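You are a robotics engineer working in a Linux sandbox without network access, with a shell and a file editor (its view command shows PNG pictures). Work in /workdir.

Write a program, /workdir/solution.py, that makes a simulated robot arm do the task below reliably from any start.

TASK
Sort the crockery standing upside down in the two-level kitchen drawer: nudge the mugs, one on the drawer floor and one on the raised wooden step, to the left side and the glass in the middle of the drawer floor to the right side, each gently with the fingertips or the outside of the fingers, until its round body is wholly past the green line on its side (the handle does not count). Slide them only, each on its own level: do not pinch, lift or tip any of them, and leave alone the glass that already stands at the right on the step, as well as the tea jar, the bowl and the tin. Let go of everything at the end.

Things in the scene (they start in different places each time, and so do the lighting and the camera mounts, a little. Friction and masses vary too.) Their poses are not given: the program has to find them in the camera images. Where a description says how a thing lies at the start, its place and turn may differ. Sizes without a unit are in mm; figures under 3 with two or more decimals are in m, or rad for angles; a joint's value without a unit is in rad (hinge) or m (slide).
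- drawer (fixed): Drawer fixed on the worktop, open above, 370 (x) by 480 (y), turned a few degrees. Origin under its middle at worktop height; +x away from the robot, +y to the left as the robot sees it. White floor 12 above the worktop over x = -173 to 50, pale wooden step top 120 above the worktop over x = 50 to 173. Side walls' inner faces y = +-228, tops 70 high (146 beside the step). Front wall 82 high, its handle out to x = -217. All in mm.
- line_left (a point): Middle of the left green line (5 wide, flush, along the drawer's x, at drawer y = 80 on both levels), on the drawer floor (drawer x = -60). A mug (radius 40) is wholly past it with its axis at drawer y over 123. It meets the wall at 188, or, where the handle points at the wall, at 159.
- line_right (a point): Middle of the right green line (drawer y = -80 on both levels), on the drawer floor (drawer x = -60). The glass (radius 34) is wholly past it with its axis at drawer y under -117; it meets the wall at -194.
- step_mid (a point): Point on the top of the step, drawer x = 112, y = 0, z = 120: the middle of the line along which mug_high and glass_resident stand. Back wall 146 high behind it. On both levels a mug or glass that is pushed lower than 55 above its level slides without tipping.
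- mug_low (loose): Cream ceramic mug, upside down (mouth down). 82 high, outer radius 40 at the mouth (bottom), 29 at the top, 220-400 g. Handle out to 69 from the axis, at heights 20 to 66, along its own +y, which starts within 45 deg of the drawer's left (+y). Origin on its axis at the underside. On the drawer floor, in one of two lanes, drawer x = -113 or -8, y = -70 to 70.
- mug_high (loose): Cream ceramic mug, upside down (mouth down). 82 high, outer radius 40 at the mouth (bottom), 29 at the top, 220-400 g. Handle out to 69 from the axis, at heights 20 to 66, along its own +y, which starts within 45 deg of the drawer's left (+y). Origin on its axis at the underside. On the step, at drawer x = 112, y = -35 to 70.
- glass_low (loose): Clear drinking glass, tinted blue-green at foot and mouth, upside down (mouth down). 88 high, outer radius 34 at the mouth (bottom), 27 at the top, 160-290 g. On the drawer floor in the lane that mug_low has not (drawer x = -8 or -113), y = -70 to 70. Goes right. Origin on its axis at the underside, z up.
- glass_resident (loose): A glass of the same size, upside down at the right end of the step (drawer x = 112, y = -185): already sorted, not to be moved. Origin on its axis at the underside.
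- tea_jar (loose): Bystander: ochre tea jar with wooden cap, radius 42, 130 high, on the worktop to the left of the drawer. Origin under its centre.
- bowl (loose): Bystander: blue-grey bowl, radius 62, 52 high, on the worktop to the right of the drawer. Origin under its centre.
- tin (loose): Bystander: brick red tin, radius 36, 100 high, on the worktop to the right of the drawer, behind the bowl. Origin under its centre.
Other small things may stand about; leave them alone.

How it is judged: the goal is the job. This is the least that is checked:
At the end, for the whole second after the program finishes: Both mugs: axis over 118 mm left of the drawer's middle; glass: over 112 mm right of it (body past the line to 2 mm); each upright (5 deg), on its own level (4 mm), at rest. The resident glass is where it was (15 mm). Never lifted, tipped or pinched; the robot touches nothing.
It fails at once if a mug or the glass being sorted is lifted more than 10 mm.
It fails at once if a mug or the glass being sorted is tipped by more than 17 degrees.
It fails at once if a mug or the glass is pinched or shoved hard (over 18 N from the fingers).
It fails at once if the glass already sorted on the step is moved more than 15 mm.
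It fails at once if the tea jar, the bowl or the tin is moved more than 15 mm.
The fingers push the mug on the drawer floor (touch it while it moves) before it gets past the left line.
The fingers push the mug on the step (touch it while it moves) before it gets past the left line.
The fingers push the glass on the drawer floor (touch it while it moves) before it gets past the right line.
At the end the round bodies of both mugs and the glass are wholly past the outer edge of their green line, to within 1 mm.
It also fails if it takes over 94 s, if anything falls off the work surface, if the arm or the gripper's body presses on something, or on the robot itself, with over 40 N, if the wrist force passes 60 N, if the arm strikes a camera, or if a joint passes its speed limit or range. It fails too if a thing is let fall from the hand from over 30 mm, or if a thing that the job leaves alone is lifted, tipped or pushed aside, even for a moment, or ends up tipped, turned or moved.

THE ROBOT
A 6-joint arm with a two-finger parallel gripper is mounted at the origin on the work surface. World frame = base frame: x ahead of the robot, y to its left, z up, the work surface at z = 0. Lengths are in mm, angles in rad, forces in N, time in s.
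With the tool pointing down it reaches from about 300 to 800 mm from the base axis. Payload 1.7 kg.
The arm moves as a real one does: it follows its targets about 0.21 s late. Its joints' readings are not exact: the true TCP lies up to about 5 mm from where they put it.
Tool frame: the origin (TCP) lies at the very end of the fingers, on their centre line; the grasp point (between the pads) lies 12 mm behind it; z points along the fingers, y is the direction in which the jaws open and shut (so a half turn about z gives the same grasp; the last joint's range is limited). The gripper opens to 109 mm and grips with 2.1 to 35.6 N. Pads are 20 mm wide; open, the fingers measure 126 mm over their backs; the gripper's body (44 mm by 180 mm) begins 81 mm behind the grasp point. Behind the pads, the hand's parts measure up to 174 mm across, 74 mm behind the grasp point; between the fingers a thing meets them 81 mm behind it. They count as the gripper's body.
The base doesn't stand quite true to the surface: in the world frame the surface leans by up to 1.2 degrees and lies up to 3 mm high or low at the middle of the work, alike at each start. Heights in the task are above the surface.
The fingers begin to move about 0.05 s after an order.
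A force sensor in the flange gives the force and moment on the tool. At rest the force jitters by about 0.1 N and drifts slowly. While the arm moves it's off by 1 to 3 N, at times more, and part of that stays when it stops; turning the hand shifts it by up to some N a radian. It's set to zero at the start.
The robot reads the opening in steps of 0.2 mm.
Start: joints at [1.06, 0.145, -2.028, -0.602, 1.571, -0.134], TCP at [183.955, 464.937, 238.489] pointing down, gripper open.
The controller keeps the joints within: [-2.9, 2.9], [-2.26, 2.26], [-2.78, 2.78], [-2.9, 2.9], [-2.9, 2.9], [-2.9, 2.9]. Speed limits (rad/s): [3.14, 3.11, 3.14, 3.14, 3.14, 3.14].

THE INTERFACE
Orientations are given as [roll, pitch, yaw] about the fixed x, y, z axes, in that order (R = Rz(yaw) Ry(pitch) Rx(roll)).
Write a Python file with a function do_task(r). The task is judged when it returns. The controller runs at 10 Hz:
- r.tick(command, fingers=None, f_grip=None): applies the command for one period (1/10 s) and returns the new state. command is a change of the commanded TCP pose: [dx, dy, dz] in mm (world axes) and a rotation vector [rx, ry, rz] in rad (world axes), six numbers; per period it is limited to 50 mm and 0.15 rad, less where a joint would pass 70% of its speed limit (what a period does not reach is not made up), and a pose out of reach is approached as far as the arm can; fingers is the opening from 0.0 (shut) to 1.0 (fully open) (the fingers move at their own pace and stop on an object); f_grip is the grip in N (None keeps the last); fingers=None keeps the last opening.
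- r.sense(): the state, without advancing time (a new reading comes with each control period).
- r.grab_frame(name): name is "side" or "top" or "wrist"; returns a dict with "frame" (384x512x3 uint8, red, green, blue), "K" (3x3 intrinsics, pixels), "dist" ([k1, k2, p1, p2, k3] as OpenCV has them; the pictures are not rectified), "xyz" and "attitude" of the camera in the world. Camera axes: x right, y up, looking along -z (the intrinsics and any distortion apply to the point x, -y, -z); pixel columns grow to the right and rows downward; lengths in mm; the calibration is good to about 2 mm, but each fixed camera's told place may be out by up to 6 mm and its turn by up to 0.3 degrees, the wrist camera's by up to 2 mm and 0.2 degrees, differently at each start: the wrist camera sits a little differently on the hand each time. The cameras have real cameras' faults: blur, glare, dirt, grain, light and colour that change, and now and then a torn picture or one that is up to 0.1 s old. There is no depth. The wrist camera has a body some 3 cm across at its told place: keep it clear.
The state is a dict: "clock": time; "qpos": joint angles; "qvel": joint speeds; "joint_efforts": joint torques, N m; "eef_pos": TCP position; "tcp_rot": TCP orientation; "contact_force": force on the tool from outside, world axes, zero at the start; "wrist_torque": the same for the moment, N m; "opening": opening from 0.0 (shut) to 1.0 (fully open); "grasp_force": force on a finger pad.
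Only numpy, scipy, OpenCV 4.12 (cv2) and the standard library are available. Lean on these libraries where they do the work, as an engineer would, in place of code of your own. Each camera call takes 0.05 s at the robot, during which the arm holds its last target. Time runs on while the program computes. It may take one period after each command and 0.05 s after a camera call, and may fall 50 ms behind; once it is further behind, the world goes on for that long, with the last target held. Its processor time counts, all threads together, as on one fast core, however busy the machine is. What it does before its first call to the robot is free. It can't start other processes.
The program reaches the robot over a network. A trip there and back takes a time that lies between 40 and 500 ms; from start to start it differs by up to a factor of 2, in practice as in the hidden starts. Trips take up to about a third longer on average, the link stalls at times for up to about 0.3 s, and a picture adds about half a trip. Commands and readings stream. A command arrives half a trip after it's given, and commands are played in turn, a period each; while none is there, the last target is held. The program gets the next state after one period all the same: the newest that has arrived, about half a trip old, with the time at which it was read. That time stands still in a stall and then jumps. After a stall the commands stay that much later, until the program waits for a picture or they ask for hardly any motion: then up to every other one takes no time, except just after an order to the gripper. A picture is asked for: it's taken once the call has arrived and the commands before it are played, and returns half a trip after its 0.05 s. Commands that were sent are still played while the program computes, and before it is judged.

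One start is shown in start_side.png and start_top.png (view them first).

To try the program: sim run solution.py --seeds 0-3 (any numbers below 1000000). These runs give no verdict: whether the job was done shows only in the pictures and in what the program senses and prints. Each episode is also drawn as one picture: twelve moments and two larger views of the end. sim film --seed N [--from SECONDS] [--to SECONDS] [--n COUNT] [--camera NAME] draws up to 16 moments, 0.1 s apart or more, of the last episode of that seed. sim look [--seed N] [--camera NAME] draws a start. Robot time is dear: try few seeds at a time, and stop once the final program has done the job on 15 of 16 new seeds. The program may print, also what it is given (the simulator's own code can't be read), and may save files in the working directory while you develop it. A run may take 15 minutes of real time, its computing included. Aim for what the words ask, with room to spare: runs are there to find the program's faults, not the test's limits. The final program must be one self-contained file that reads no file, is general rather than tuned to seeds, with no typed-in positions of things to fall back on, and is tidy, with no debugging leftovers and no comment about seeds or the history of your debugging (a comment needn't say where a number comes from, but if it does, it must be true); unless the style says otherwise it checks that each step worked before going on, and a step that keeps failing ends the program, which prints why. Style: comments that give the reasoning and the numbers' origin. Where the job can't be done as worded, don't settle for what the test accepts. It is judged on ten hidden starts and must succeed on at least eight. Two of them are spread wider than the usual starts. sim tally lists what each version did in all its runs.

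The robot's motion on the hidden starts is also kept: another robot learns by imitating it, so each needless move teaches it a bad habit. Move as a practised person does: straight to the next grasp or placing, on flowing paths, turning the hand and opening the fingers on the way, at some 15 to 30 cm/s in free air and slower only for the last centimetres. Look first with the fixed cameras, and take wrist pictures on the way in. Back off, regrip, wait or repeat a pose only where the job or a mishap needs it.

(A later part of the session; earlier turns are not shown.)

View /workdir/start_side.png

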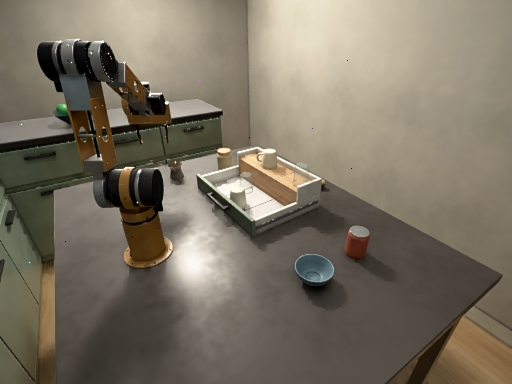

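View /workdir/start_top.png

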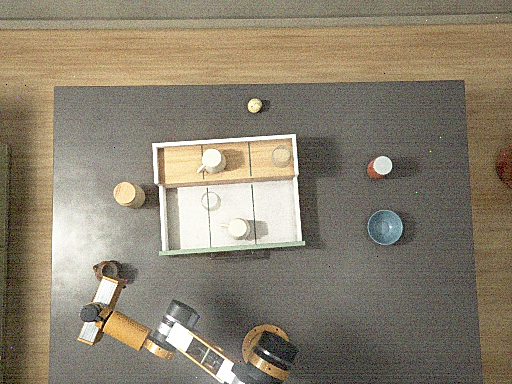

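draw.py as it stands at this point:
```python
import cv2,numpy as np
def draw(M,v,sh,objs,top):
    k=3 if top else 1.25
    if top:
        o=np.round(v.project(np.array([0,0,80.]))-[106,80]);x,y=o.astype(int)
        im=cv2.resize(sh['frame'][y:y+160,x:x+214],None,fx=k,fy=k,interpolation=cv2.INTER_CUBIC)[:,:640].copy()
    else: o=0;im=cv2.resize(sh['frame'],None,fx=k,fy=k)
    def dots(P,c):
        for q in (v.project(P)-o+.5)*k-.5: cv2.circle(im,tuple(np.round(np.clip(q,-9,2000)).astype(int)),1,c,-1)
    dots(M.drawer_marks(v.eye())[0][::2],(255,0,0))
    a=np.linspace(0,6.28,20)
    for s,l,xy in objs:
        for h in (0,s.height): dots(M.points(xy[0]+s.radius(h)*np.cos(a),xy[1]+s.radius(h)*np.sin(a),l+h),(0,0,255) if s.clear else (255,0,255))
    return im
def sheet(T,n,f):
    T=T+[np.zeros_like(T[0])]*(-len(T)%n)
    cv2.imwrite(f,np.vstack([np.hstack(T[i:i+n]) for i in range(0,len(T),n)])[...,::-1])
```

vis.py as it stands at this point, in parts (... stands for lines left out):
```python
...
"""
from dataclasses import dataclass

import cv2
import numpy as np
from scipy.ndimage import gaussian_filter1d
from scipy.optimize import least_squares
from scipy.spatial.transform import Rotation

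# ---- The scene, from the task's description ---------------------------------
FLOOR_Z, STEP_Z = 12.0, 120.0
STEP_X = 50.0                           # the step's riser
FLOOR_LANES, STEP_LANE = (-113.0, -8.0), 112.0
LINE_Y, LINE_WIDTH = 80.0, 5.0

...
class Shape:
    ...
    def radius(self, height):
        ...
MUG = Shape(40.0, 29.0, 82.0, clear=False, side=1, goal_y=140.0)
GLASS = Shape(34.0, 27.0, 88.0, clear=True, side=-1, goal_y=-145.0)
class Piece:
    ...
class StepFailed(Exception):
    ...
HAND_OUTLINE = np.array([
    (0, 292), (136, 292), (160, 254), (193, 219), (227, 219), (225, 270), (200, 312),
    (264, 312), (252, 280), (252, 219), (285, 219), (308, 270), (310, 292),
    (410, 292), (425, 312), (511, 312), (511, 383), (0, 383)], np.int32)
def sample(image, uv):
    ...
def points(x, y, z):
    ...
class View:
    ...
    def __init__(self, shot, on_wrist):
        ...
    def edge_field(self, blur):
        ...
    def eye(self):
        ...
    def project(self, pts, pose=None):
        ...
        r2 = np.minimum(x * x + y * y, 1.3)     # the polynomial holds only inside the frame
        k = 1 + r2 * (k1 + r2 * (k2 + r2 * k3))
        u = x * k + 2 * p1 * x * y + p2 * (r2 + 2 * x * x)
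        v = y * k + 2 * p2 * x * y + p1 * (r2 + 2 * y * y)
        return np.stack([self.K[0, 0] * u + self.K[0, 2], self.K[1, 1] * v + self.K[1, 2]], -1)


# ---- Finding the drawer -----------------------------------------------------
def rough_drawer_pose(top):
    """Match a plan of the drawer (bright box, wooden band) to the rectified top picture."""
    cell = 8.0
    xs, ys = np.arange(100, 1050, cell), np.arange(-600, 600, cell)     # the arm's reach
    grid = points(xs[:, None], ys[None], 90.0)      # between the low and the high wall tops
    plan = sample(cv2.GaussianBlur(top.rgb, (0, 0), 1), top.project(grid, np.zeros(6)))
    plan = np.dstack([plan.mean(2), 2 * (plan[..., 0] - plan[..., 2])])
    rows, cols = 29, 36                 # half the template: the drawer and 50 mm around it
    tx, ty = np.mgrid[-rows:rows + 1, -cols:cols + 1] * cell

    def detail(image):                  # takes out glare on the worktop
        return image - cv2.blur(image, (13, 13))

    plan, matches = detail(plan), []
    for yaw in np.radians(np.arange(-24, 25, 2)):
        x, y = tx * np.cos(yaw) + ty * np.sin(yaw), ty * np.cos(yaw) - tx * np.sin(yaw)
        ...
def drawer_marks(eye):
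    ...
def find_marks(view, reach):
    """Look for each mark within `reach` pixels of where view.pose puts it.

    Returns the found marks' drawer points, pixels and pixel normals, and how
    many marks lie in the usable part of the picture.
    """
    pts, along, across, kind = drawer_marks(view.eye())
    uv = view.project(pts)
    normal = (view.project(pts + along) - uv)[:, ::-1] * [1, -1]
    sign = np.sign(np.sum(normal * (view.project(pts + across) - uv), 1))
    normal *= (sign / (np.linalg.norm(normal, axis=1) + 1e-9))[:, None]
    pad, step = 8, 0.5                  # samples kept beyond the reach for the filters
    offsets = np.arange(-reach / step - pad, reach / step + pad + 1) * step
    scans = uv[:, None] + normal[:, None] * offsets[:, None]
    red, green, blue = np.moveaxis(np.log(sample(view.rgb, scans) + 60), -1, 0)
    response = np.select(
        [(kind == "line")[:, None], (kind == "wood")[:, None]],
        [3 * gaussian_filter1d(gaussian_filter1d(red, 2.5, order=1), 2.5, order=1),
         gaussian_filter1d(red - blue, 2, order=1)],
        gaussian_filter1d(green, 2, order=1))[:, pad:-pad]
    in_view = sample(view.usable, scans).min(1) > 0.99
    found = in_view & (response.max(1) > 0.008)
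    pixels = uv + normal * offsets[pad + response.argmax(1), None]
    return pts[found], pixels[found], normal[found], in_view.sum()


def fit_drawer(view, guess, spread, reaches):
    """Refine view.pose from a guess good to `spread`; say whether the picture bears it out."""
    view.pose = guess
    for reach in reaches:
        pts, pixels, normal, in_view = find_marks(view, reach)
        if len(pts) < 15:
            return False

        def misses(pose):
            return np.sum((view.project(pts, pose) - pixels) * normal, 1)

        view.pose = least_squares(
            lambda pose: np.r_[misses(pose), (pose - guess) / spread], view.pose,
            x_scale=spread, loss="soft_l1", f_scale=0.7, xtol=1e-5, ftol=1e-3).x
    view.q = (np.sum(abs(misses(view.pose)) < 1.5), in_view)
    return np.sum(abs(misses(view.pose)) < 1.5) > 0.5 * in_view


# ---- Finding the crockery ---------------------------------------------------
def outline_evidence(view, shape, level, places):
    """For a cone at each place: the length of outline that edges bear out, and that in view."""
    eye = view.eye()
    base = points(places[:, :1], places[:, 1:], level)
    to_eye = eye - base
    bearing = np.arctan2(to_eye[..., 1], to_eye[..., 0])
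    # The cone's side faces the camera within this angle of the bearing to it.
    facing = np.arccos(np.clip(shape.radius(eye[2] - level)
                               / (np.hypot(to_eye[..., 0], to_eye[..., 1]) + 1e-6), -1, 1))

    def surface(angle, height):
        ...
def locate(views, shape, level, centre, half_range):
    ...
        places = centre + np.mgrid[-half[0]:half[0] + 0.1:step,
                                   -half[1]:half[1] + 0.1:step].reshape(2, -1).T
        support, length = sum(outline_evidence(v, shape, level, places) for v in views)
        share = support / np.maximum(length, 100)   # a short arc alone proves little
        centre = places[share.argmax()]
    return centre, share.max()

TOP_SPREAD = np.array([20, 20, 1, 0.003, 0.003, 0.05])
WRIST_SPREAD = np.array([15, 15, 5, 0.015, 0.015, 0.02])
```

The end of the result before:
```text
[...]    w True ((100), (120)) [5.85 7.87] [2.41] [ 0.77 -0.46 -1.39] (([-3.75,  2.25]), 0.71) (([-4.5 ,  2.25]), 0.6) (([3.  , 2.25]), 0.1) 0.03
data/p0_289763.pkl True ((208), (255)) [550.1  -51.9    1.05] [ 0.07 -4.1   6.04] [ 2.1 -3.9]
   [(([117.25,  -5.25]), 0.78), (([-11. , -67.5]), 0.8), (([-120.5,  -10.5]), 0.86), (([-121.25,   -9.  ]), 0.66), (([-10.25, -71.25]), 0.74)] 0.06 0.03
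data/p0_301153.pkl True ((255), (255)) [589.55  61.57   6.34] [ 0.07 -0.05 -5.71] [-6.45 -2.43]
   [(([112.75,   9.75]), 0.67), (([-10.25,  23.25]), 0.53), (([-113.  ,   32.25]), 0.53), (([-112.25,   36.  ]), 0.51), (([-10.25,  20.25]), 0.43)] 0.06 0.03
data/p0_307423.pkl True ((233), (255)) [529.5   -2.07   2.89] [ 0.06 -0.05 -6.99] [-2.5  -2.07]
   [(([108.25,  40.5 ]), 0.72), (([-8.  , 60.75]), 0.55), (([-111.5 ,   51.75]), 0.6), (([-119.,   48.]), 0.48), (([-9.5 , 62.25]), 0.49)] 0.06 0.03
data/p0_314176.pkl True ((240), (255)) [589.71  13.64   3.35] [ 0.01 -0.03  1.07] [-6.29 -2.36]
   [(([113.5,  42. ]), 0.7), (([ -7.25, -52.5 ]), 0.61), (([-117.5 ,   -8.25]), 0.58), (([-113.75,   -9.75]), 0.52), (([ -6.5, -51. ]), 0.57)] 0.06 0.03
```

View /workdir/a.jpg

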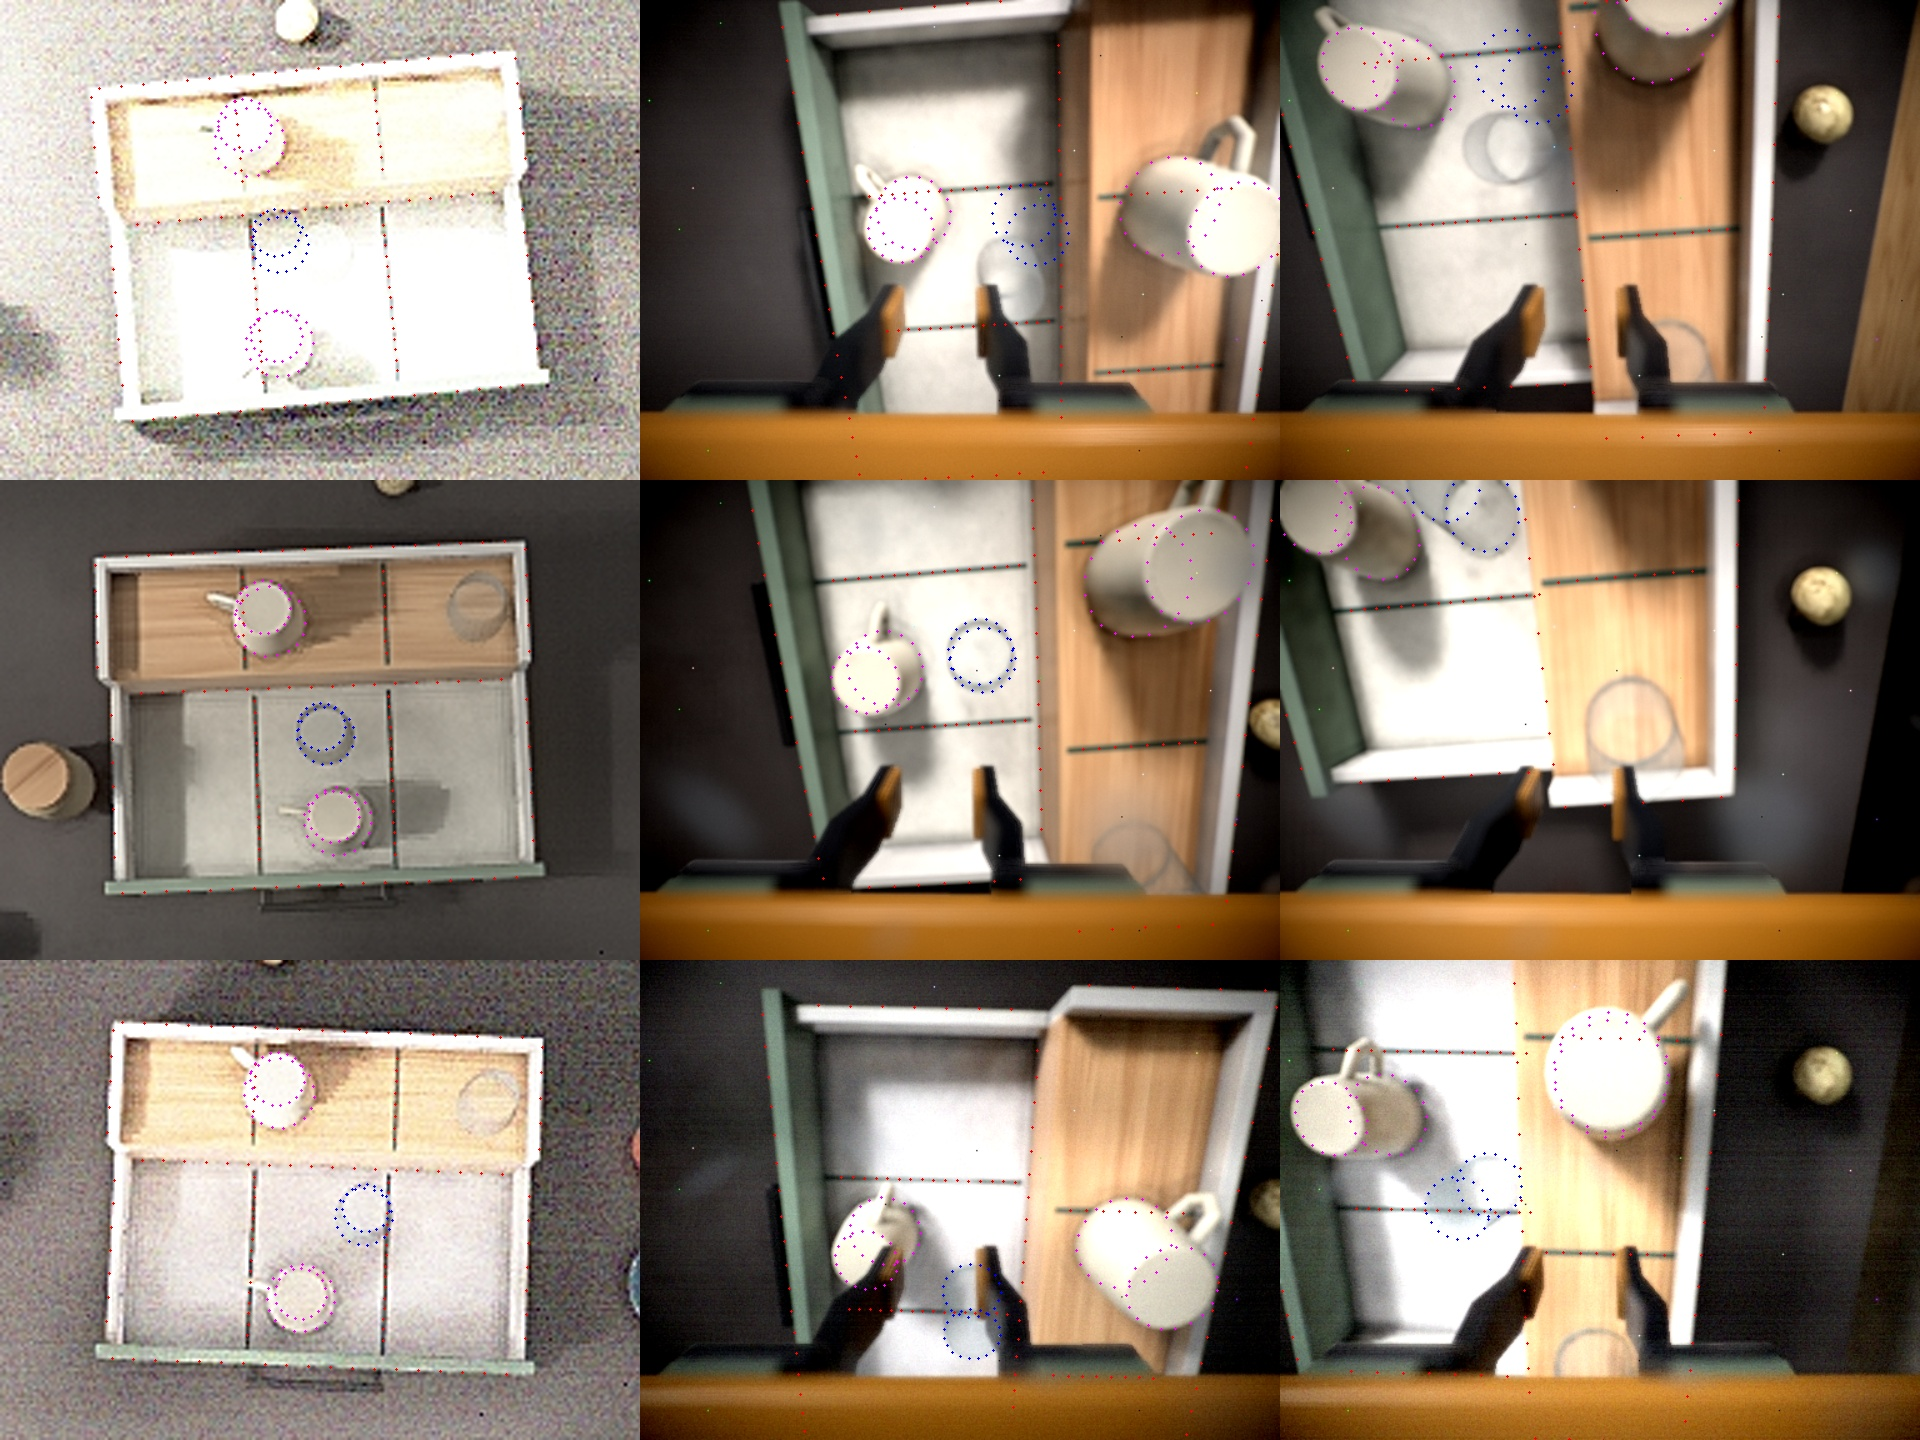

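```bash
cd /workdir; python3 - <<'E'
s=open('vis.py').read()
s=s[:s.index("\nTOP_SPREAD")]
s=s.replace("import Rotation\n","import Rotation, Slerp\n")
s=s.replace('''        view.pose = least_squares(
            lambda pose: np.r_[misses(pose), (pose - guess) / spread], view.pose,
            x_scale=spread, loss="soft_l1", f_scale=0.7, xtol=1e-5, ftol=1e-3).x
    view.q = (np.sum(abs(misses(view.pose)) < 1.5), in_view)
''','''        def residuals(pose):            # hidden marks give wild misses: soften those
            miss = misses(pose)
            return np.r_[miss / (1 + miss * miss) ** 0.3, (pose - guess) / spread]

        view.pose = least_squares(residuals, view.pose, x_scale=spread, ftol=1e-3).x
''')
s=s.replace('''    red, green, blue = np.moveaxis(np.log(sample(view.rgb, scans) + 60), -1, 0)
''','''    colours = sample(view.rgb, scans) + 40      # the offset tames the grain in the dark
    red, green, blue = np.moveaxis(colours / colours.mean(1, keepdims=True), -1, 0)
''')
s=s.replace('''# ---- Finding the drawer -----------------------------------------------------
''','''# ---- Finding the drawer -----------------------------------------------------
# How far a fit may expect its first guess to be out (x, y, z, then rad).  From
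# 1.9 m up, height and lean hardly show, so the top fit holds them.  The overview
# must absorb the top camera's error (6 mm and 0.3 degrees: up to 16 mm) and the
# worktop's lean.  A close-up shows few marks and only trims the known pose.
TOP_SPREAD = np.array([20, 20, 0.5, 0.002, 0.002, 0.05])
OVERVIEW_SPREAD = np.array([15, 15, 4, 0.008, 0.008, 0.02])
CLOSE_SPREAD = np.array([2, 2, 0.5, 0.002, 0.002, 0.004])


''')
s+='''

def lane_search(views, shape, level, lane_x):
    """Search a lane's middle stretch: 15 mm of sideways play, and well beyond both lines."""
    return locate(views, shape, level, np.array([lane_x, 0.0]), (15, 120))


def find_crockery(views):
    """The three pieces in pushing order, or None if one of them is in doubt."""
    high = lane_search(views, MUG, STEP_Z, STEP_LANE)
    # The floor's glass and mug have a lane each: keep the pairing that fits better.
    glass, low = max(((lane_search(views, GLASS, FLOOR_Z, a), lane_search(views, MUG, FLOOR_Z, b))
                      for a, b in (FLOOR_LANES, FLOOR_LANES[::-1])),
                     key=lambda pair: pair[0][1] + pair[1][1])
    if min(high[1], glass[1], low[1]) < MIN_SHARE:
        return None
    return [Piece("mug on the step", MUG, STEP_Z, high[0]),
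            Piece("glass", GLASS, FLOOR_Z, glass[0]),
            Piece("mug on the floor", MUG, FLOOR_Z, low[0])]


# ---- Moving -----------------------------------------------------------------
PERIOD = 0.1
FREE_SPEED, DOWN_SPEED, TOUCH_SPEED, PUSH_SPEED = 280.0, 180.0, 45.0, 110.0     # mm/s
ACCELERATION = 700.0    # mm/s^2; under 0.1 g, so friction stops a piece with the hand
FORCE_LIMIT = 10.0      # N; above sliding friction plus 3 N of sensor error, well under 18

GAP, FULL_GAP = 26.0, 109.0     # the V catches a body that is 10 mm off its middle
FINGER_HALF_WIDTH = 10.0
PUSH_HEIGHT = 35.0      # 20 below the tipping height, yet the palm clears the crockery
STANDOFF = 14.0         # free travel between coming down and touching
HEADROOM = 25.0         # fingertips over whatever they cross
# On the floor the hand leans towards the robot.  Its 180 mm wide body lies across
# the lanes, 93 mm up; at this lean its far end misses the step's mug, and its near
# end the top of the other lane's piece, by about 15 mm or more.
FLOOR_LEAN = np.radians(13)
# The camera sits 70 mm left of the fingers, 14 beyond and 163 above them; from
# here it sees the middle of all three lanes past the fingertips.
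OVERVIEW = np.array([-14.0, -45.0, 240.0])


def timed_path(corners, speeds):
    """Round off a polyline and time it, from rest to rest, within each leg's speed.

    Returns one point per period and, for each, the distance travelled so far.
    """
    legs = np.diff(corners, axis=0)
    lengths = np.linalg.norm(legs, axis=1)
    # A bend takes up to 45 mm of a leg, which cuts a right angle by 16 mm.
    trims = legs * np.minimum(0.49, 45 / lengths)[:, None]
    t = np.linspace(0, 1, 30, endpoint=False)[:, None]
    path, limit, start = [], [], corners[0]
    for i, corner in enumerate(corners[1:-1]):
        enter, leave = corner - trims[i], corner + trims[i + 1]
        path += [start + t * (enter - start),
                 (1 - t) ** 2 * enter + 2 * t * (1 - t) * corner + t * t * leave]
        limit += [np.full(len(t), speeds[i]), np.linspace(speeds[i], speeds[i + 1], len(t))]
        start = leave
    path = np.vstack(path + [start + t * (corners[-1] - start), corners[-1]])
    speed = np.concatenate(limit + [np.full(len(t), speeds[-1]), [0]])
    steps = np.diff(path, axis=0)
    ds = np.linalg.norm(steps, axis=1)
    curvature = 2 * np.linalg.norm(np.diff(steps / ds[:, None], axis=0), axis=1) / (ds[1:] + ds[:-1])
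    speed[1:-1] = np.minimum(speed[1:-1], np.sqrt(ACCELERATION / (curvature + 1e-9)))
    speed[0] = 0
    distance = np.r_[0, np.cumsum(ds)]
    # No faster than allows speeding up from, or braking to, every other point's limit.
    speed = np.sqrt(np.min(speed ** 2 + 2 * ACCELERATION * abs(distance[:, None] - distance), 1))
    time = np.r_[0, np.cumsum(2 * ds / (speed[1:] + speed[:-1]))]
    ticks = np.linspace(0, time[-1], int(np.ceil(time[-1] / PERIOD)) + 1)[1:]
    table = np.column_stack([np.interp(ticks, time, column) for column in (*path.T, distance)])
    return table[:, :3], table[:, 3]


class Hand:
    """Moves the TCP along routes given in the drawer's frame, and takes wrist pictures."""

    def __init__(self, robot, drawer_pose):
        state = robot.sense()
        self.robot, self.drawer_pose = robot, drawer_pose
        self.world_xyz = np.array(state["eef_pos"])         # the commanded pose
        self.world_turn = Rotation.from_euler("xyz", state["tcp_rot"])

    def place(self):
        drawer_turn = Rotation.from_rotvec(self.drawer_pose[3:])
        return drawer_turn.inv().apply(self.world_xyz - self.drawer_pose[:3])

    def command(self, world_xyz, world_turn):
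        change = np.r_[world_xyz - self.world_xyz, (world_turn * self.world_turn.inv()).as_rotvec()]
        self.world_xyz, self.world_turn = world_xyz, world_turn
        return self.robot.tick(change, fingers=GAP / FULL_GAP)

    def follow(self, route, lean, turned_by=-1):
        """Flow through (point, speed) pairs, turning the hand until route[turned_by].

        If the hand meets resistance it retraces its last steps and returns False.
        """
        corners, speeds = [self.place()], []
        for point, speed in route:
            if np.linalg.norm(point - corners[-1]) > 0.5:
                corners.append(np.array(point))
                speeds.append(speed)
        if not speeds:
            return True
        path, distance = timed_path(np.array(corners), speeds)
        drawer_turn = Rotation.from_rotvec(self.drawer_pose[3:])
        # Fingers down, jaws across the lanes, camera on the left as at the start.
        goal_turn = drawer_turn * Rotation.from_euler("xzy", [np.pi, np.pi / 2, -lean])
        turned_at = distance[np.linalg.norm(path - route[turned_by][0], axis=1).argmin()]
        turns = Slerp([0, 1], Rotation.concatenate([self.world_turn, goal_turn]))(
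            np.minimum(distance / turned_at, 1))
        resting_force = np.array(self.robot.sense()["contact_force"])
        trail = []
        for pose in zip(drawer_turn.apply(path) + self.drawer_pose[:3], turns):
            trail.append((self.world_xyz, self.world_turn))
            force = self.command(*pose)["contact_force"] - resting_force
            if np.linalg.norm(force) > FORCE_LIMIT:
                # Arm and link lag about four periods, so eight end before the contact.
                for earlier in reversed(trail[-8:]):
                    self.command(*earlier)
                return False
        return True

    def travel(self, route, lean):
        if not self.follow(route, lean):
            raise StepFailed("the hand met something where the way should be free")

    def look(self, spread, reaches):
        """A wrist picture with the drawer fitted to it, or None."""
        for _ in range(3):              # the arm lags 0.21 s, a picture up to 0.1 s
            self.command(self.world_xyz, self.world_turn)
        for _ in range(TRIES):
            view = View(self.robot.grab_frame("wrist"), on_wrist=True)
            if fit_drawer(view, self.drawer_pose, spread, reaches):
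                return view
        return None

    def survey(self):
        """Look from overview height, and steer by that picture's drawer pose from now on."""
        view = self.look(OVERVIEW_SPREAD, (24, 8, 3))
        if view is None:
            raise StepFailed("the wrist camera cannot make out the drawer")
        self.drawer_pose = view.pose
        return view


# ---- The job ----------------------------------------------------------------
TRIES = 3


def lean_at(level):
    return FLOOR_LEAN if level == FLOOR_Z else 0.0


def contact_point(piece, xy):
    """The TCP when both fingertips touch the back of the piece standing at xy."""
    behind = FINGER_HALF_WIDTH + np.sqrt(piece.shape.radius(PUSH_HEIGHT) ** 2 - (GAP / 2) ** 2)
    return np.array([xy[0], xy[1] - piece.shape.side * behind, piece.level + PUSH_HEIGHT])


def backed_off(point, piece):
    return point - [0, piece.shape.side * STANDOFF, 0]


def way_to(start, piece, here, touched):
    """The corners between `here`, against the piece `touched` if any, and a push's start."""
    above = np.r_[start[:2], piece.level + GLASS.height + HEADROOM]
    if touched is None:                 # from overview height: stay over the step's crockery
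        return [np.r_[start[:2], STEP_Z + GLASS.height + HEADROOM]]
    free = backed_off(here, touched)
    if touched.level == STEP_Z:
        # Keep the height, and stay behind the mug, as far as the step's edge.
        straight_y = np.interp(STEP_X, [above[0], free[0]], [above[1], free[1]])
        return [free, np.array([STEP_X, min(straight_y, free[1]), free[2]]), above]
    if start[1] >= free[1]:             # wholly left of the glass and right of the mug
        return [free]
    return [free, np.r_[free[:2], above[2]], above]     # too narrow between them: hop over


def push(hand, piece, touched):
    """Come down behind the piece, meet it slowly and slide it to its side, in one motion."""
    # On the floor, drift 4 mm away from the nearer wall: a handle at 45 degrees
    # would otherwise pass it by only some 5 mm.
    lanes = [STEP_LANE] if piece.level == STEP_Z else [FLOOR_LANES[0] + 4, FLOOR_LANES[1] - 4]
    goal = (min(lanes, key=lambda x: abs(x - piece.xy[0])), piece.shape.goal_y)
    contact = contact_point(piece, piece.xy)
    start = backed_off(contact, piece)
    seated = contact + [0, 5 * piece.shape.side, 0]     # slow for the TCP's 5 mm of error too
    way = [(point, FREE_SPEED) for point in way_to(start, piece, hand.place(), touched)]
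    stroke = [(start, DOWN_SPEED), (seated, TOUCH_SPEED), (contact_point(piece, goal), PUSH_SPEED)]
    return hand.follow(way + stroke, lean_at(piece.level), turned_by=len(way) - 1)


def is_sorted(piece):
    """Is the body past the line's outer edge, with 5 mm to spare for measuring error?"""
    return piece.shape.side * piece.xy[1] > LINE_Y + LINE_WIDTH / 2 + piece.shape.r_mouth + 5


def seen_arrived(hand, piece):
    """From where the push ended: does the piece stand past its line?"""
    view = hand.look(CLOSE_SPREAD, (10, 4))
    if view is None:
        return False
    expected = np.array([hand.place()[0], piece.shape.goal_y])
    xy, share = locate([view], piece.shape, piece.level, expected, (15, 30))
    if share < MIN_SHARE:
        return False
    piece.xy = xy
    return is_sorted(piece)


def find_again(hand, piece, touching):
    """After a doubtful push, rise and search the piece's whole lane from above."""
    free = backed_off(hand.place(), piece) if touching else hand.place()
    stretch = piece.shape.goal_y - piece.xy[1]
    middle = piece.xy + [0, stretch / 2]
    route = [free, np.r_[free[:2], OVERVIEW[2]], OVERVIEW + [0, middle[1], 0]]
    hand.travel([(point, DOWN_SPEED) for point in route], lean_at(piece.level))
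    piece.xy, share = locate([hand.survey()], piece.shape, piece.level, middle,
                             (24, abs(stretch) / 2 + 30))
    if share < MIN_SHARE:
        raise StepFailed(f"lost sight of the {piece.name}")


def sort_piece(hand, piece, touched):
    """Push a piece until it is seen past its line; return the piece the hand is left against."""
    for _ in range(TRIES):
        if is_sorted(piece):
            return touched
        completed = push(hand, piece, touched)
        if completed and seen_arrived(hand, piece):
            return piece
        print(f"The push of the {piece.name} was {'not confirmed' if completed else 'blocked'}.")
        find_again(hand, piece, touching=completed)
        touched = None
    if not is_sorted(piece):
        raise StepFailed(f"the {piece.name} is not past its line after {TRIES} pushes")
    return None


def look_from_top(robot):
    for _ in range(TRIES):
        top = View(robot.grab_frame("top"), on_wrist=False)
        if fit_drawer(top, rough_drawer_pose(top), TOP_SPREAD, (5, 2)):
            return top
    raise StepFailed("the top camera cannot make out the drawer")


def fly_in(hand, top):
    """Go over the drawer and find the crockery; if in doubt, add a view from nearer the front."""
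    views = [top]
    for attempt in range(TRIES):
        hand.travel([(OVERVIEW - [55 * attempt, 0, 0], FREE_SPEED)], lean=0.0)
        views.append(hand.survey())
        pieces = find_crockery(views)
        if pieces:
            return pieces
    raise StepFailed("cannot make out both mugs and the glass")


def do_task(r):
    try:
        top = look_from_top(r)
        hand = Hand(r, top.pose)
        touched = None
        for piece in fly_in(hand, top):
            touched = sort_piece(hand, piece, touched)
            print(f"The {piece.name} is past its line, at drawer y = {piece.xy[1]:.0f} mm.")
        if touched:
            free = backed_off(hand.place(), touched)
            above = np.r_[free[:2], touched.level + GLASS.height + HEADROOM]
            hand.travel([(free, FREE_SPEED), (above, FREE_SPEED)], lean_at(touched.level))
    except StepFailed as reason:
        print(f"Stopped: {reason}.")
'''
s=s.replace('''# ---- Finding the crockery ---------------------------------------------------
''','''# ---- Finding the crockery ---------------------------------------------------
MIN_SHARE = 0.2


''')
open('solution.py','w').write(s)
E
cat > dbg_tail.py <<'E'

import pickle
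_do=do_task;_loc=locate;_fit=fit_drawer;_push=push
np.set_printoptions(precision=1,suppress=True,linewidth=170)
LOG={'shots':[],'ticks':[],'poses':[],'loc':[]}
def locate(views,shape,level,c,h):
    o=_loc(views,shape,level,c,h);LOG['loc'].append((len(LOG['shots'])-1,shape.clear,level,o));return o
def fit_drawer(v,g,s,re):
    ok=_fit(v,g,s,re);LOG['poses'].append((v.pose,ok));return ok
class Rec:
    def __init__(s,r): s.r=r
    def sense(s): return s.r.sense()
    def tick(s,c,**k):
        o=s.r.tick(c,**k);LOG['ticks'].append((c,o,len(LOG['shots'])));return o
    def grab_frame(s,n):
        o=s.r.grab_frame(n);LOG['shots'].append((n,o));return o
def do_task(r):
    try:_do(Rec(r))
    finally:
        k='%d'%(LOG['shots'][0][1]['xyz'][0]*1000);pickle.dump(LOG,open('data/r_%s.pkl'%k,'wb'))
        print(k,' '.join('%d%s%s %.2f'%(i,'G' if c else 'M',o[0],o[1]) for i,c,l,o in LOG['loc']))
        print('maxF %.1f pad %.1f'%(max(np.linalg.norm(t[1]['contact_force']) for t in LOG['ticks']),max(t[1]['grasp_force'] for t in LOG['ticks'])),[bool(p[1]) for p in LOG['poses']])
E
cat > show.py <<'E'
import pickle,glob,os,sys
import solution as M
from draw import *
fs=['data/r_%s.pkl'%a for a in sys.argv[1:]] or sorted(glob.glob('data/r_*'),key=os.path.getmtime)[-3:]
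T=[]
for f in fs:
    L=pickle.load(open(f,'rb'));R=[]
    for i,((n,sh),(p,ok)) in enumerate(zip(L['shots'],L['poses'])):
        v=M.View(sh,n=='wrist');v.pose=p
        O=[(M.GLASS if c else M.MUG,l,o[0],o[1]) for j,c,l,o in L['loc'] if j==max(i,1)]
        if len(O)==5:O=[O[0]]+(O[1:3] if O[1][3]+O[2][3]>O[3][3]+O[4][3] else O[3:])
        R.append(cv2.resize(draw(M,v,sh,[o[:3] for o in O],n=='top'),(480,360),interpolation=cv2.INTER_AREA))
    T+=(R[1:]+R*4)[:4]
sheet(T,4,'a.jpg')
E
cat solution.py dbg_tail.py > dbg.py; sim run dbg.py --seeds 4-6 --film; python3 show.py
```

View /workdir/a.jpg

```text
seed 4: ran (15.52 s)
  peaks (forces smoothed over 0.04 s; joint_speed as a share of its limit): {'wrist_N': 1.85, 'joint_speed': 0.43}
  printed:
    The mug on the step is past its line, at drawer y = 142 mm.
    The glass is past its line, at drawer y = -142 mm.
    The mug on the floor is past its line, at drawer y = 143 mm.
    290795 1M[113.5  67.5] 0.68 1G[-111.5  -17.2] 0.61 1M[-7.2  5.2] 0.62 1G[-5.8  3.8] 0.58 1M[-112.2  -18.8] 0.50 2M[112.  142.2] 0.71 3G[-112. -142.] 0.26 4M[-11.2 143. ] 0.58
    maxF 3.8 pad 0.7 [True, True, True, True, True]
seed 5: ran (18.6 s, 0.05 s of it while the program computed)
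  peaks (forces smoothed over 0.04 s; joint_speed as a share of its limit): {'wrist_N': 2.22, 'joint_speed': 0.44}
  printed:
    The mug on the step is past its line, at drawer y = 143 mm.
    The glass is past its line, at drawer y = -144 mm.
    The push of the mug on the floor was not confirmed.
    The mug on the floor is past its line, at drawer y = 145 mm.
    299781 1M[115.  60.] 0.68 1G[-115.2  -15.8] 0.35 1M[  10.  -113.2] 0.33 1G[-11.8  70.5] 0.41 1M[-117.5  -18. ] 0.46 2M[116.5 143. ] 0.67 3G[ -12.8 -143.5] 0.22 7M[-104.8  144.8] 0.75
    maxF 3.6 pad 0.7 [True, True, True, True, False, False, False, True]
seed 6: ran (18.02 s)
  peaks (forces smoothed over 0.04 s; joint_speed as a share of its limit): {'wrist_N': 2.93, 'joint_speed': 0.44}
  printed:
    The mug on the step is past its line, at drawer y = 142 mm.
    The push of the glass was not confirmed.
    The glass is past its line, at drawer y = -143 mm.
    The mug on the floor is past its line, at drawer y = 141 mm.
    326930 1M[116.5  50.2] 0.60 1G[-108.5   20.2] 0.41 1M[   9.2 -115.5] 0.21 1G[ -7.2 -51.8] 0.33 1M[-111.5   19.5] 0.52 2M[112.  142.2] 0.49 3G[ -13.5 -113.5] 0.21 4G[ -12.8 -142.8] 0.33 5M[-106.   140.8] 0.48
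    maxF 4.0 pad 1.0 [True, True, True, True, True, True]
seed 4 drawn, picture: /workdir/pics/film_13_4.png
seed 5 drawn, picture: /workdir/pics/film_13_5.png
seed 6 drawn, picture: /workdir/pics/film_13_6.png
3 run
```

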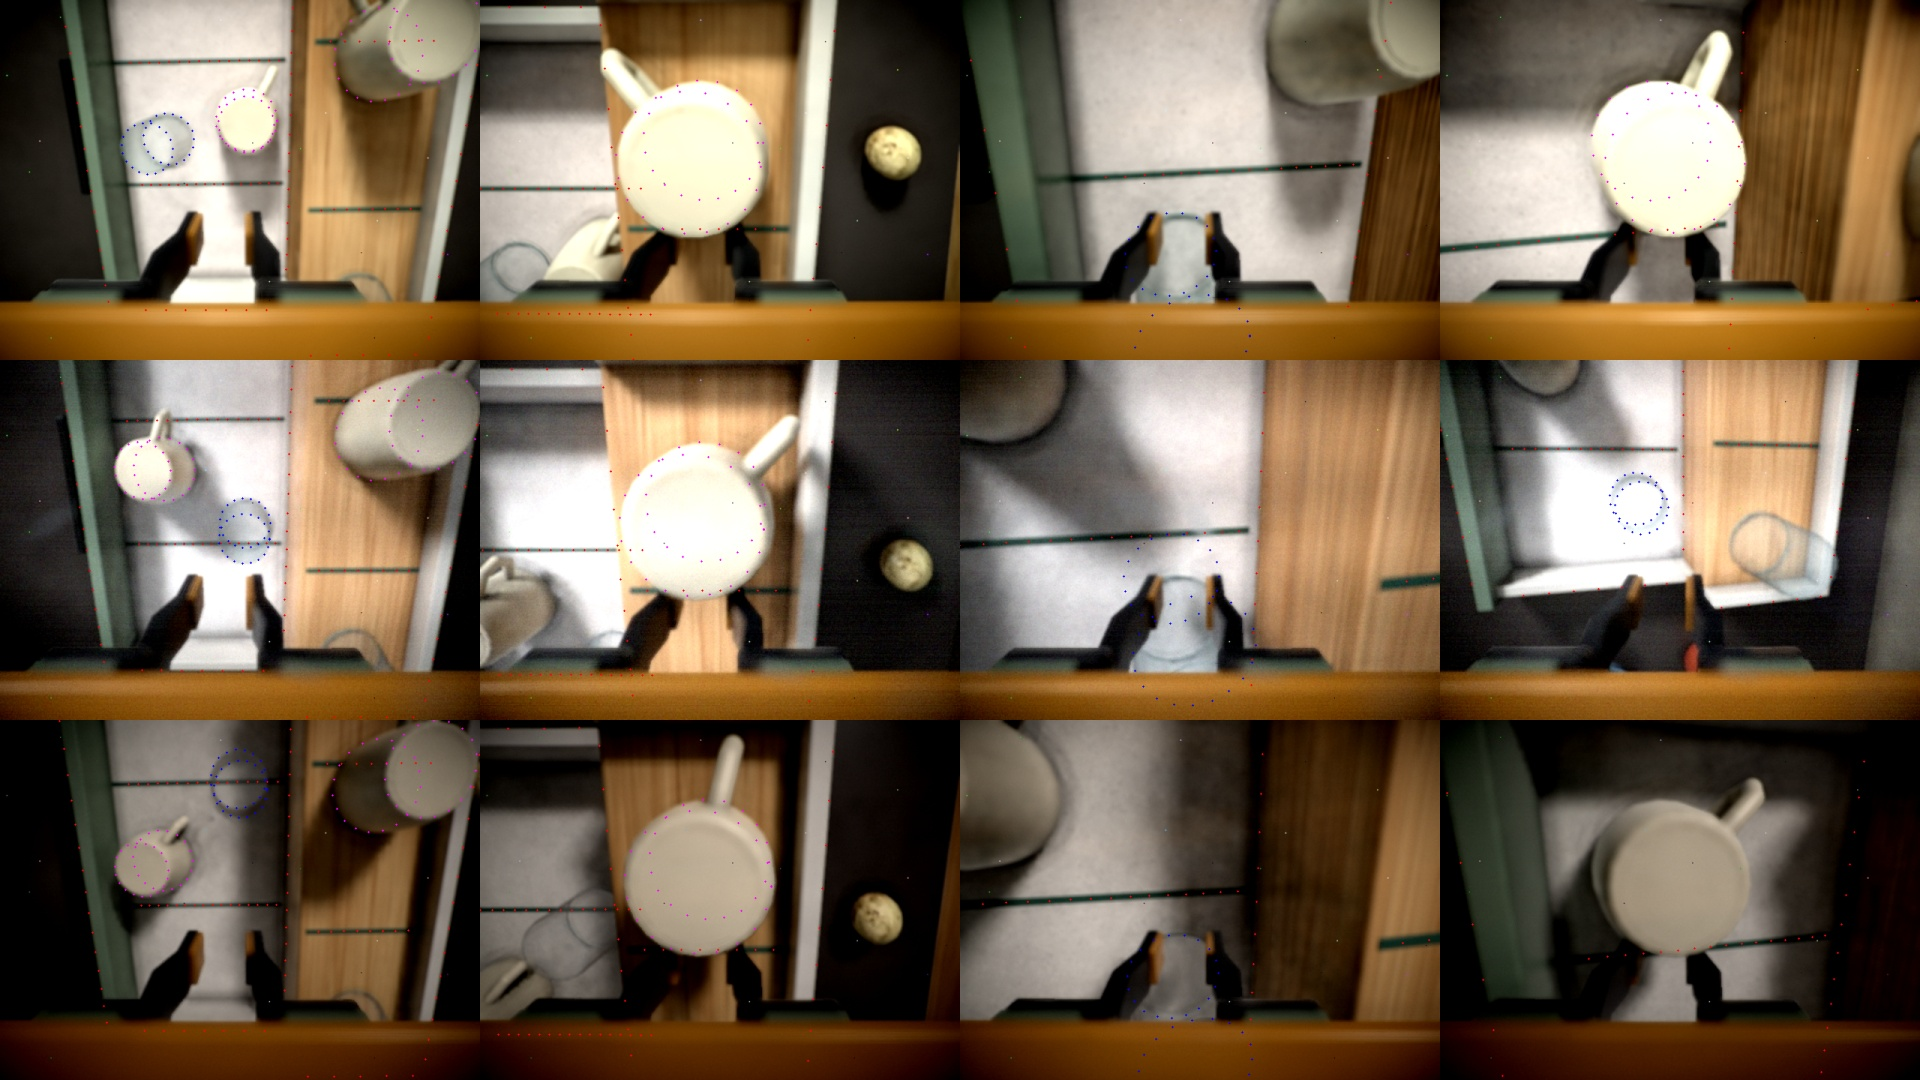

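View /workdir/pics/film_13_5.png

```bash
cd /workdir; cat > t3.py <<'E'
import pickle,glob,numpy as np,cv2
from solution import *
np.set_printoptions(precision=1,suppress=True,linewidth=170)
T=[]
for f in glob.glob('data/r_*'):
    L=pickle.load(open(f,'rb'));print(f)
    for p,ok in L['poses']: print('  ',p[:3],np.degrees(p[3:]),ok)
    im=cv2.resize(L['shots'][1][1]['frame'][200:340,120:330],None,fx=3,fy=3);cv2.polylines(im,[(HAND_OUTLINE-[120,200])*3],True,(255,0,0));T.append(im)
cv2.imwrite('b.jpg',np.hstack(T)[...,::-1])
L=pickle.load(open('data/r_290795.pkl','rb'));P=L['poses'][1][0];R=Rotation.from_rotvec(P[3:]).inv()
for c,s,n in L['ticks'][::2]: print('%.1f'%s['clock'],n,'v%3.0f'%(10*np.linalg.norm(c[:3])),R.apply(s['eef_pos']-P[:3]),s['contact_force'],'%.1f %.3f'%(s['grasp_force'],s['opening']))
E
python3 t3.py
```

View /workdir/b.jpg

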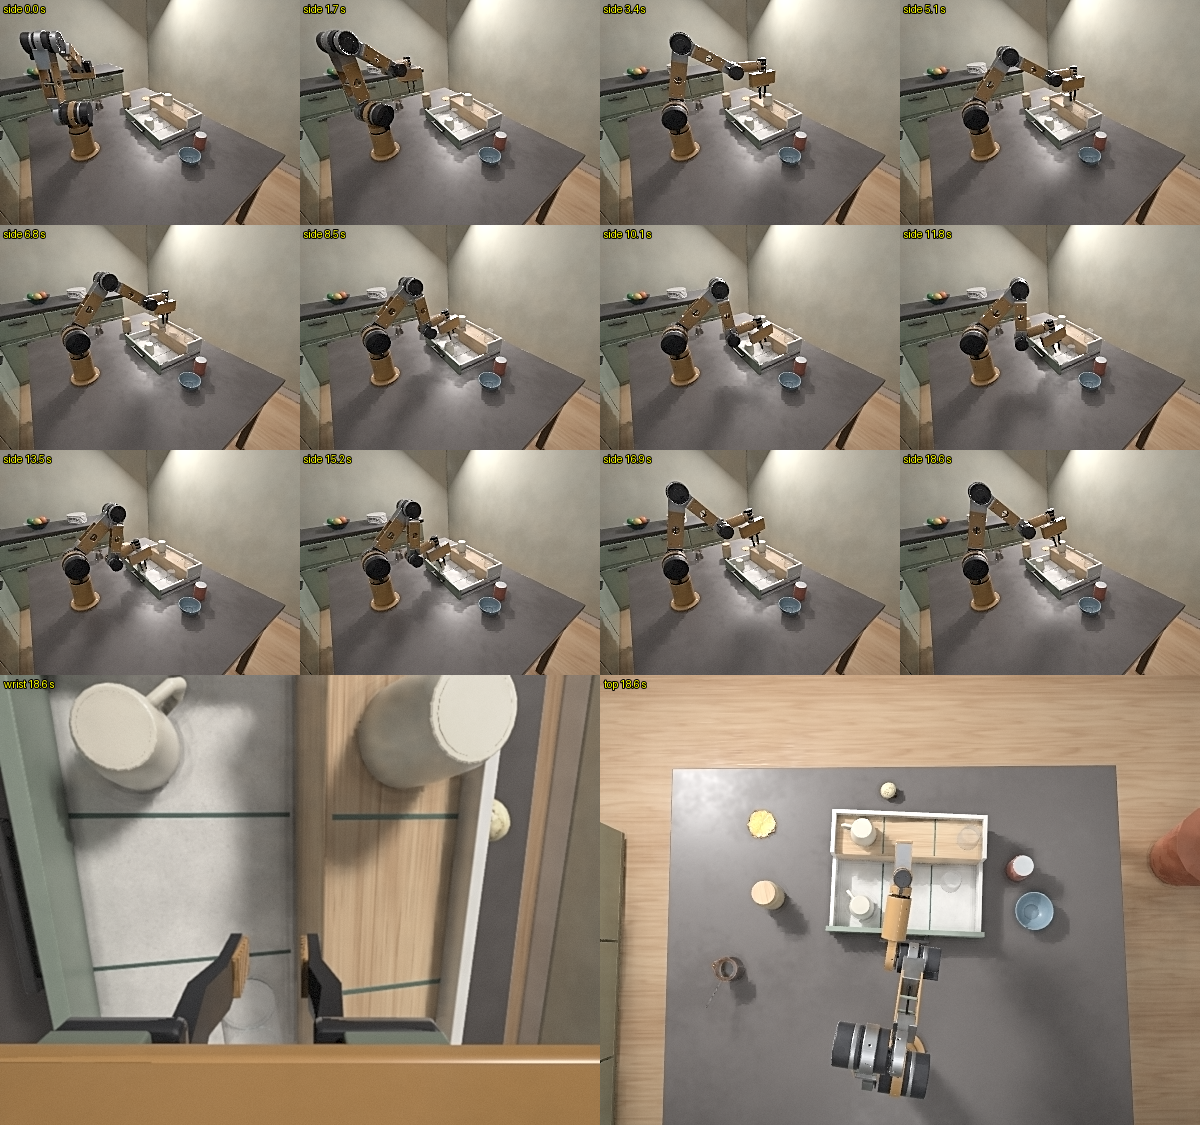

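```text
data/r_299781.pkl
   [574.4 -34.9   0.1] [ 0.  -0.  -3.4] True
   [578.6 -30.6  -0.7] [ 0.5 -0.6 -2.9] True
   [577.9 -29.4   0.4] [ 0.6 -0.7 -2.8] True
   [578.3 -30.7  -0.6] [ 0.5 -0.7 -3.1] True
   [577.  -31.3  -0.7] [ 0.5 -0.6 -2.8] False
   [577.2 -31.2  -0.7] [ 0.5 -0.6 -2.7] False
   [577.1 -31.4  -0.7] [ 0.5 -0.6 -2.8] False
   [578.6 -30.1  -0.1] [ 0.7 -0.7 -2.8] True
data/r_290795.pkl
   [552.4 -68.   -0.1] [ 0.   0.  -6.2] True
   [560.3 -64.3  -1.5] [ 0.4 -0.3 -5.5] True
   [559.7 -63.5  -0.6] [ 0.6 -0.4 -5.5] True
   [560.4 -64.   -1.7] [ 0.5 -0.3 -5.5] True
   [560.3 -64.3  -1.5] [ 0.4 -0.3 -5.5] True
data/r_326930.pkl
   [544.1 -38.8   0.1] [ 0.   0.  -1.6] True
   [548.2 -31.5   1.9] [ 0.4 -0.4 -1.5] True
   [548.2 -30.7   2.5] [ 0.5 -0.4 -1.5] True
   [548.  -31.1   1.9] [ 0.4 -0.4 -1.6] True
   [548.2 -31.3   2.7] [ 0.6 -0.6 -1.5] True
   [547.5 -31.4   2.6] [ 0.6 -0.6 -1.5] True
0.2 1 v 86 [-424.4  492.1  237.5] [-0.1  0.1 -0. ] 0.0 1.000
0.4 1 v133 [-422.7  490.1  238.6] [-0.2  1.   0.3] 0.0 0.821
0.6 1 v263 [-412.5  476.   238.2] [-0.1  0.5  0.4] 0.0 0.534
0.8 1 v271 [-390.2  447.2  238.5] [0.7 1.3 0. ] 0.0 0.266
1.0 1 v271 [-360.7  408.6  239.4] [0.6 1.  0.1] 0.0 0.240
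1.2 1 v271 [-326.6  364.7  240.7] [ 1.3 -0.2  0.5] 0.0 0.238
1.4 1 v271 [-294.5  323.8  242.1] [ 2.8 -0.2 -1.3] 0.0 0.238
1.6 1 v271 [-269.4  289.9  242.3] [-0.2 -0.2  0.4] 0.0 0.238
1.8 1 v271 [-238.5  249.   242.7] [2.  0.3 0.5] 0.0 0.238
2.0 1 v271 [-210.3  206.6  242.2] [ 0.  -0.3  0.7] 0.0 0.238
2.2 1 v271 [-177.5  161.3  242. ] [-0.2 -0.4  0. ] 0.0 0.238
2.4 1 v271 [-146.   118.   241.8] [ 0.4 -0.4  0.4] 0.0 0.238
2.6 1 v263 [-113.5   74.8  242.5] [ 0.1 -0.1  1.9] 0.0 0.238
2.8 1 v133 [-79.2  31.4 244.8] [1.6 1.2 0.1] 0.0 0.238
3.0 1 v 86 [-49.5  -8.8 245. ] [ 1.  -0.9 -1.7] 0.0 0.238
3.2 1 v  0 [-31.5 -33.7 244.5] [ 0.9  0.2 -1.1] 0.0 0.238
3.7 2 v 34 [-20.8 -46.4 243.3] [ 0.9  0.  -0. ] 0.0 0.238
3.9 2 v168 [-19.2 -46.8 243.2] [ 0.1  0.  -0.4] 0.0 0.238
4.0 2 v274 [-16.  -46.9 243.2] [-0.2 -1.3 -0.6] 0.0 0.238
4.3 2 v199 [ 20.5 -31.1 239.5] [ 1.3 -0.2 -1.4] 0.0 0.238
4.5 2 v152 [ 46.7 -20.  240.1] [-0.2 -0.3 -1.1] 0.0 0.238
4.7 2 v153 [ 86.7  -2.7 231.8] [ 1.6 -1.1  0.5] 0.0 0.238
4.9 2 v 78 [105.7   7.2 209.1] [1.7 0.7 0.9] 0.0 0.238
5.1 2 v 57 [113.7  10.1 183.9] [1.4 1.8 0.4] 0.0 0.238
5.3 2 v 82 [113.9  15.8 161.6] [ 0.9 -0.4  0.4] 0.0 0.238
5.5 2 v104 [114.1  26.3 157.6] [ 1.3 -0.8 -0.3] 0.2 0.238
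5.7 2 v108 [114.   40.1 157.2] [ 1.2 -1.6  1.7] 0.5 0.238
5.9 2 v 34 [112.6  59.7 155.4] [ 0.1 -2.3  0.7] 0.5 0.238
6.1 2 v  0 [111.7  80.7 154.5] [ 0.9 -0.8 -0.6] 0.2 0.238
6.5 3 v 35 [112.3  97.1 155.8] [ 0.8 -1.6 -0.5] 0.2 0.238
6.7 3 v 99 [112.3  97.2 155.8] [ 0.7 -1.5 -0.3] 0.2 0.238
6.9 3 v239 [107.4  90.  152.1] [2.4 0.6 0. ] 0.0 0.238
7.1 3 v280 [ 83.8  79.6 151.7] [ 1.1 -0.6 -0.7] 0.0 0.238
7.3 3 v280 [ 36.2  67.6 148.7] [ 3.6 -0.3  1.2] 0.0 0.238
7.5 3 v218 [-16.5  55.9 140. ] [ 1.  -1.   0.8] 0.0 0.238
7.7 3 v166 [-64.9  45.3 131.2] [ 2.4 -0.5  1.3] 0.0 0.238
7.9 3 v154 [-95.7  38.5 114.8] [0.6 1.4 0.4] 0.0 0.238
8.1 3 v 75 [-106.9   35.9   85.9] [ 0.1 -1.6 -1.1] 0.0 0.238
8.3 3 v 59 [-112.3   32.6   57.1] [1.5 0.4 0.1] 0.0 0.238
8.5 3 v 80 [-112.5   24.1   48.7] [-0.6  0.4 -1. ] 0.0 0.238
8.7 3 v 98 [-111.    12.2   48.9] [ 1.1  0.6 -0.9] 0.2 0.238
8.9 3 v110 [-110.    -5.2   49.2] [ 1.2  1.6 -0.7] 0.2 0.238
9.1 3 v110 [-110.3  -25.9   47.3] [0.8 0.  1.5] 0.3 0.238
9.3 3 v110 [-110.4  -47.5   46.6] [ 0.7  0.8 -0.3] 0.2 0.238
9.5 3 v 97 [-109.5  -69.5   47.5] [ 0.7 -0.1 -0.5] 0.2 0.238
9.7 3 v  0 [-109.   -91.    47.8] [ 0.5 -0.1  0.7] 0.2 0.238
9.9 3 v  0 [-108.8 -103.5   48. ] [-0.6 -0.3 -0.4] 0.1 0.238
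10.3 4 v 59 [-108.7 -105.8   47.9] [0.6 0.5 0.2] 0.3 0.238
10.5 4 v169 [-108.  -102.6   47.8] [-0.3 -0.9 -1.2] 0.0 0.238
10.7 4 v179 [-96.6 -90.3  47. ] [ 0.2 -1.2 -1. ] 0.0 0.238
10.9 4 v140 [-67.  -76.   47.1] [-0.5 -0.7 -0.4] 0.0 0.238
11.1 4 v 78 [-36.7 -62.7  47.8] [ 0.  -0.5 -0.6] 0.0 0.238
11.3 4 v 55 [-14.7 -50.7  50.4] [ 0.1 -0.6 -0.7] 0.0 0.238
11.5 4 v 77 [ -8.  -40.4  49.6] [ 1.6 -0.7 -1.1] 0.0 0.238
11.7 4 v 95 [ -7.3 -28.3  48.2] [ 0.9 -1.3  1. ] 0.7 0.238
11.9 4 v109 [ -6.7 -12.6  47.7] [-0.4 -2.2  0.8] 0.5 0.238
12.1 4 v109 [-7.9  7.1 47.8] [ 0.6 -2.   0.3] 0.6 0.238
12.3 4 v109 [-8.9 26.8 47.8] [-0.1 -1.3 -0.1] 0.6 0.238
12.5 4 v109 [-10.2  49.4  47.7] [-0.1 -2.3  1.2] 0.6 0.238
12.7 4 v 35 [-12.2  69.8  47.4] [ 0.4 -1.6  0.3] 0.6 0.238
12.9 4 v  0 [-11.7  89.2  48.1] [ 0.4 -1.5 -0.2] 0.3 0.238
13.3 5 v 28 [-11.7  97.1  47.9] [-0.  -1.2  0.8] 0.5 0.238
13.5 5 v 59 [-11.7  97.2  47.9] [ 0.3 -1.1  0.7] 0.5 0.238
13.7 5 v172 [-11.4  91.3  48. ] [ 0.5 -0.2 -0.9] 0.0 0.238
13.9 5 v139 [-12.   85.3  65.7] [-0.1 -0.4 -1.3] 0.0 0.238
14.1 5 v 28 [-10.5  84.   99.3] [ 1.5  1.4 -0.3] 0.0 0.238
```

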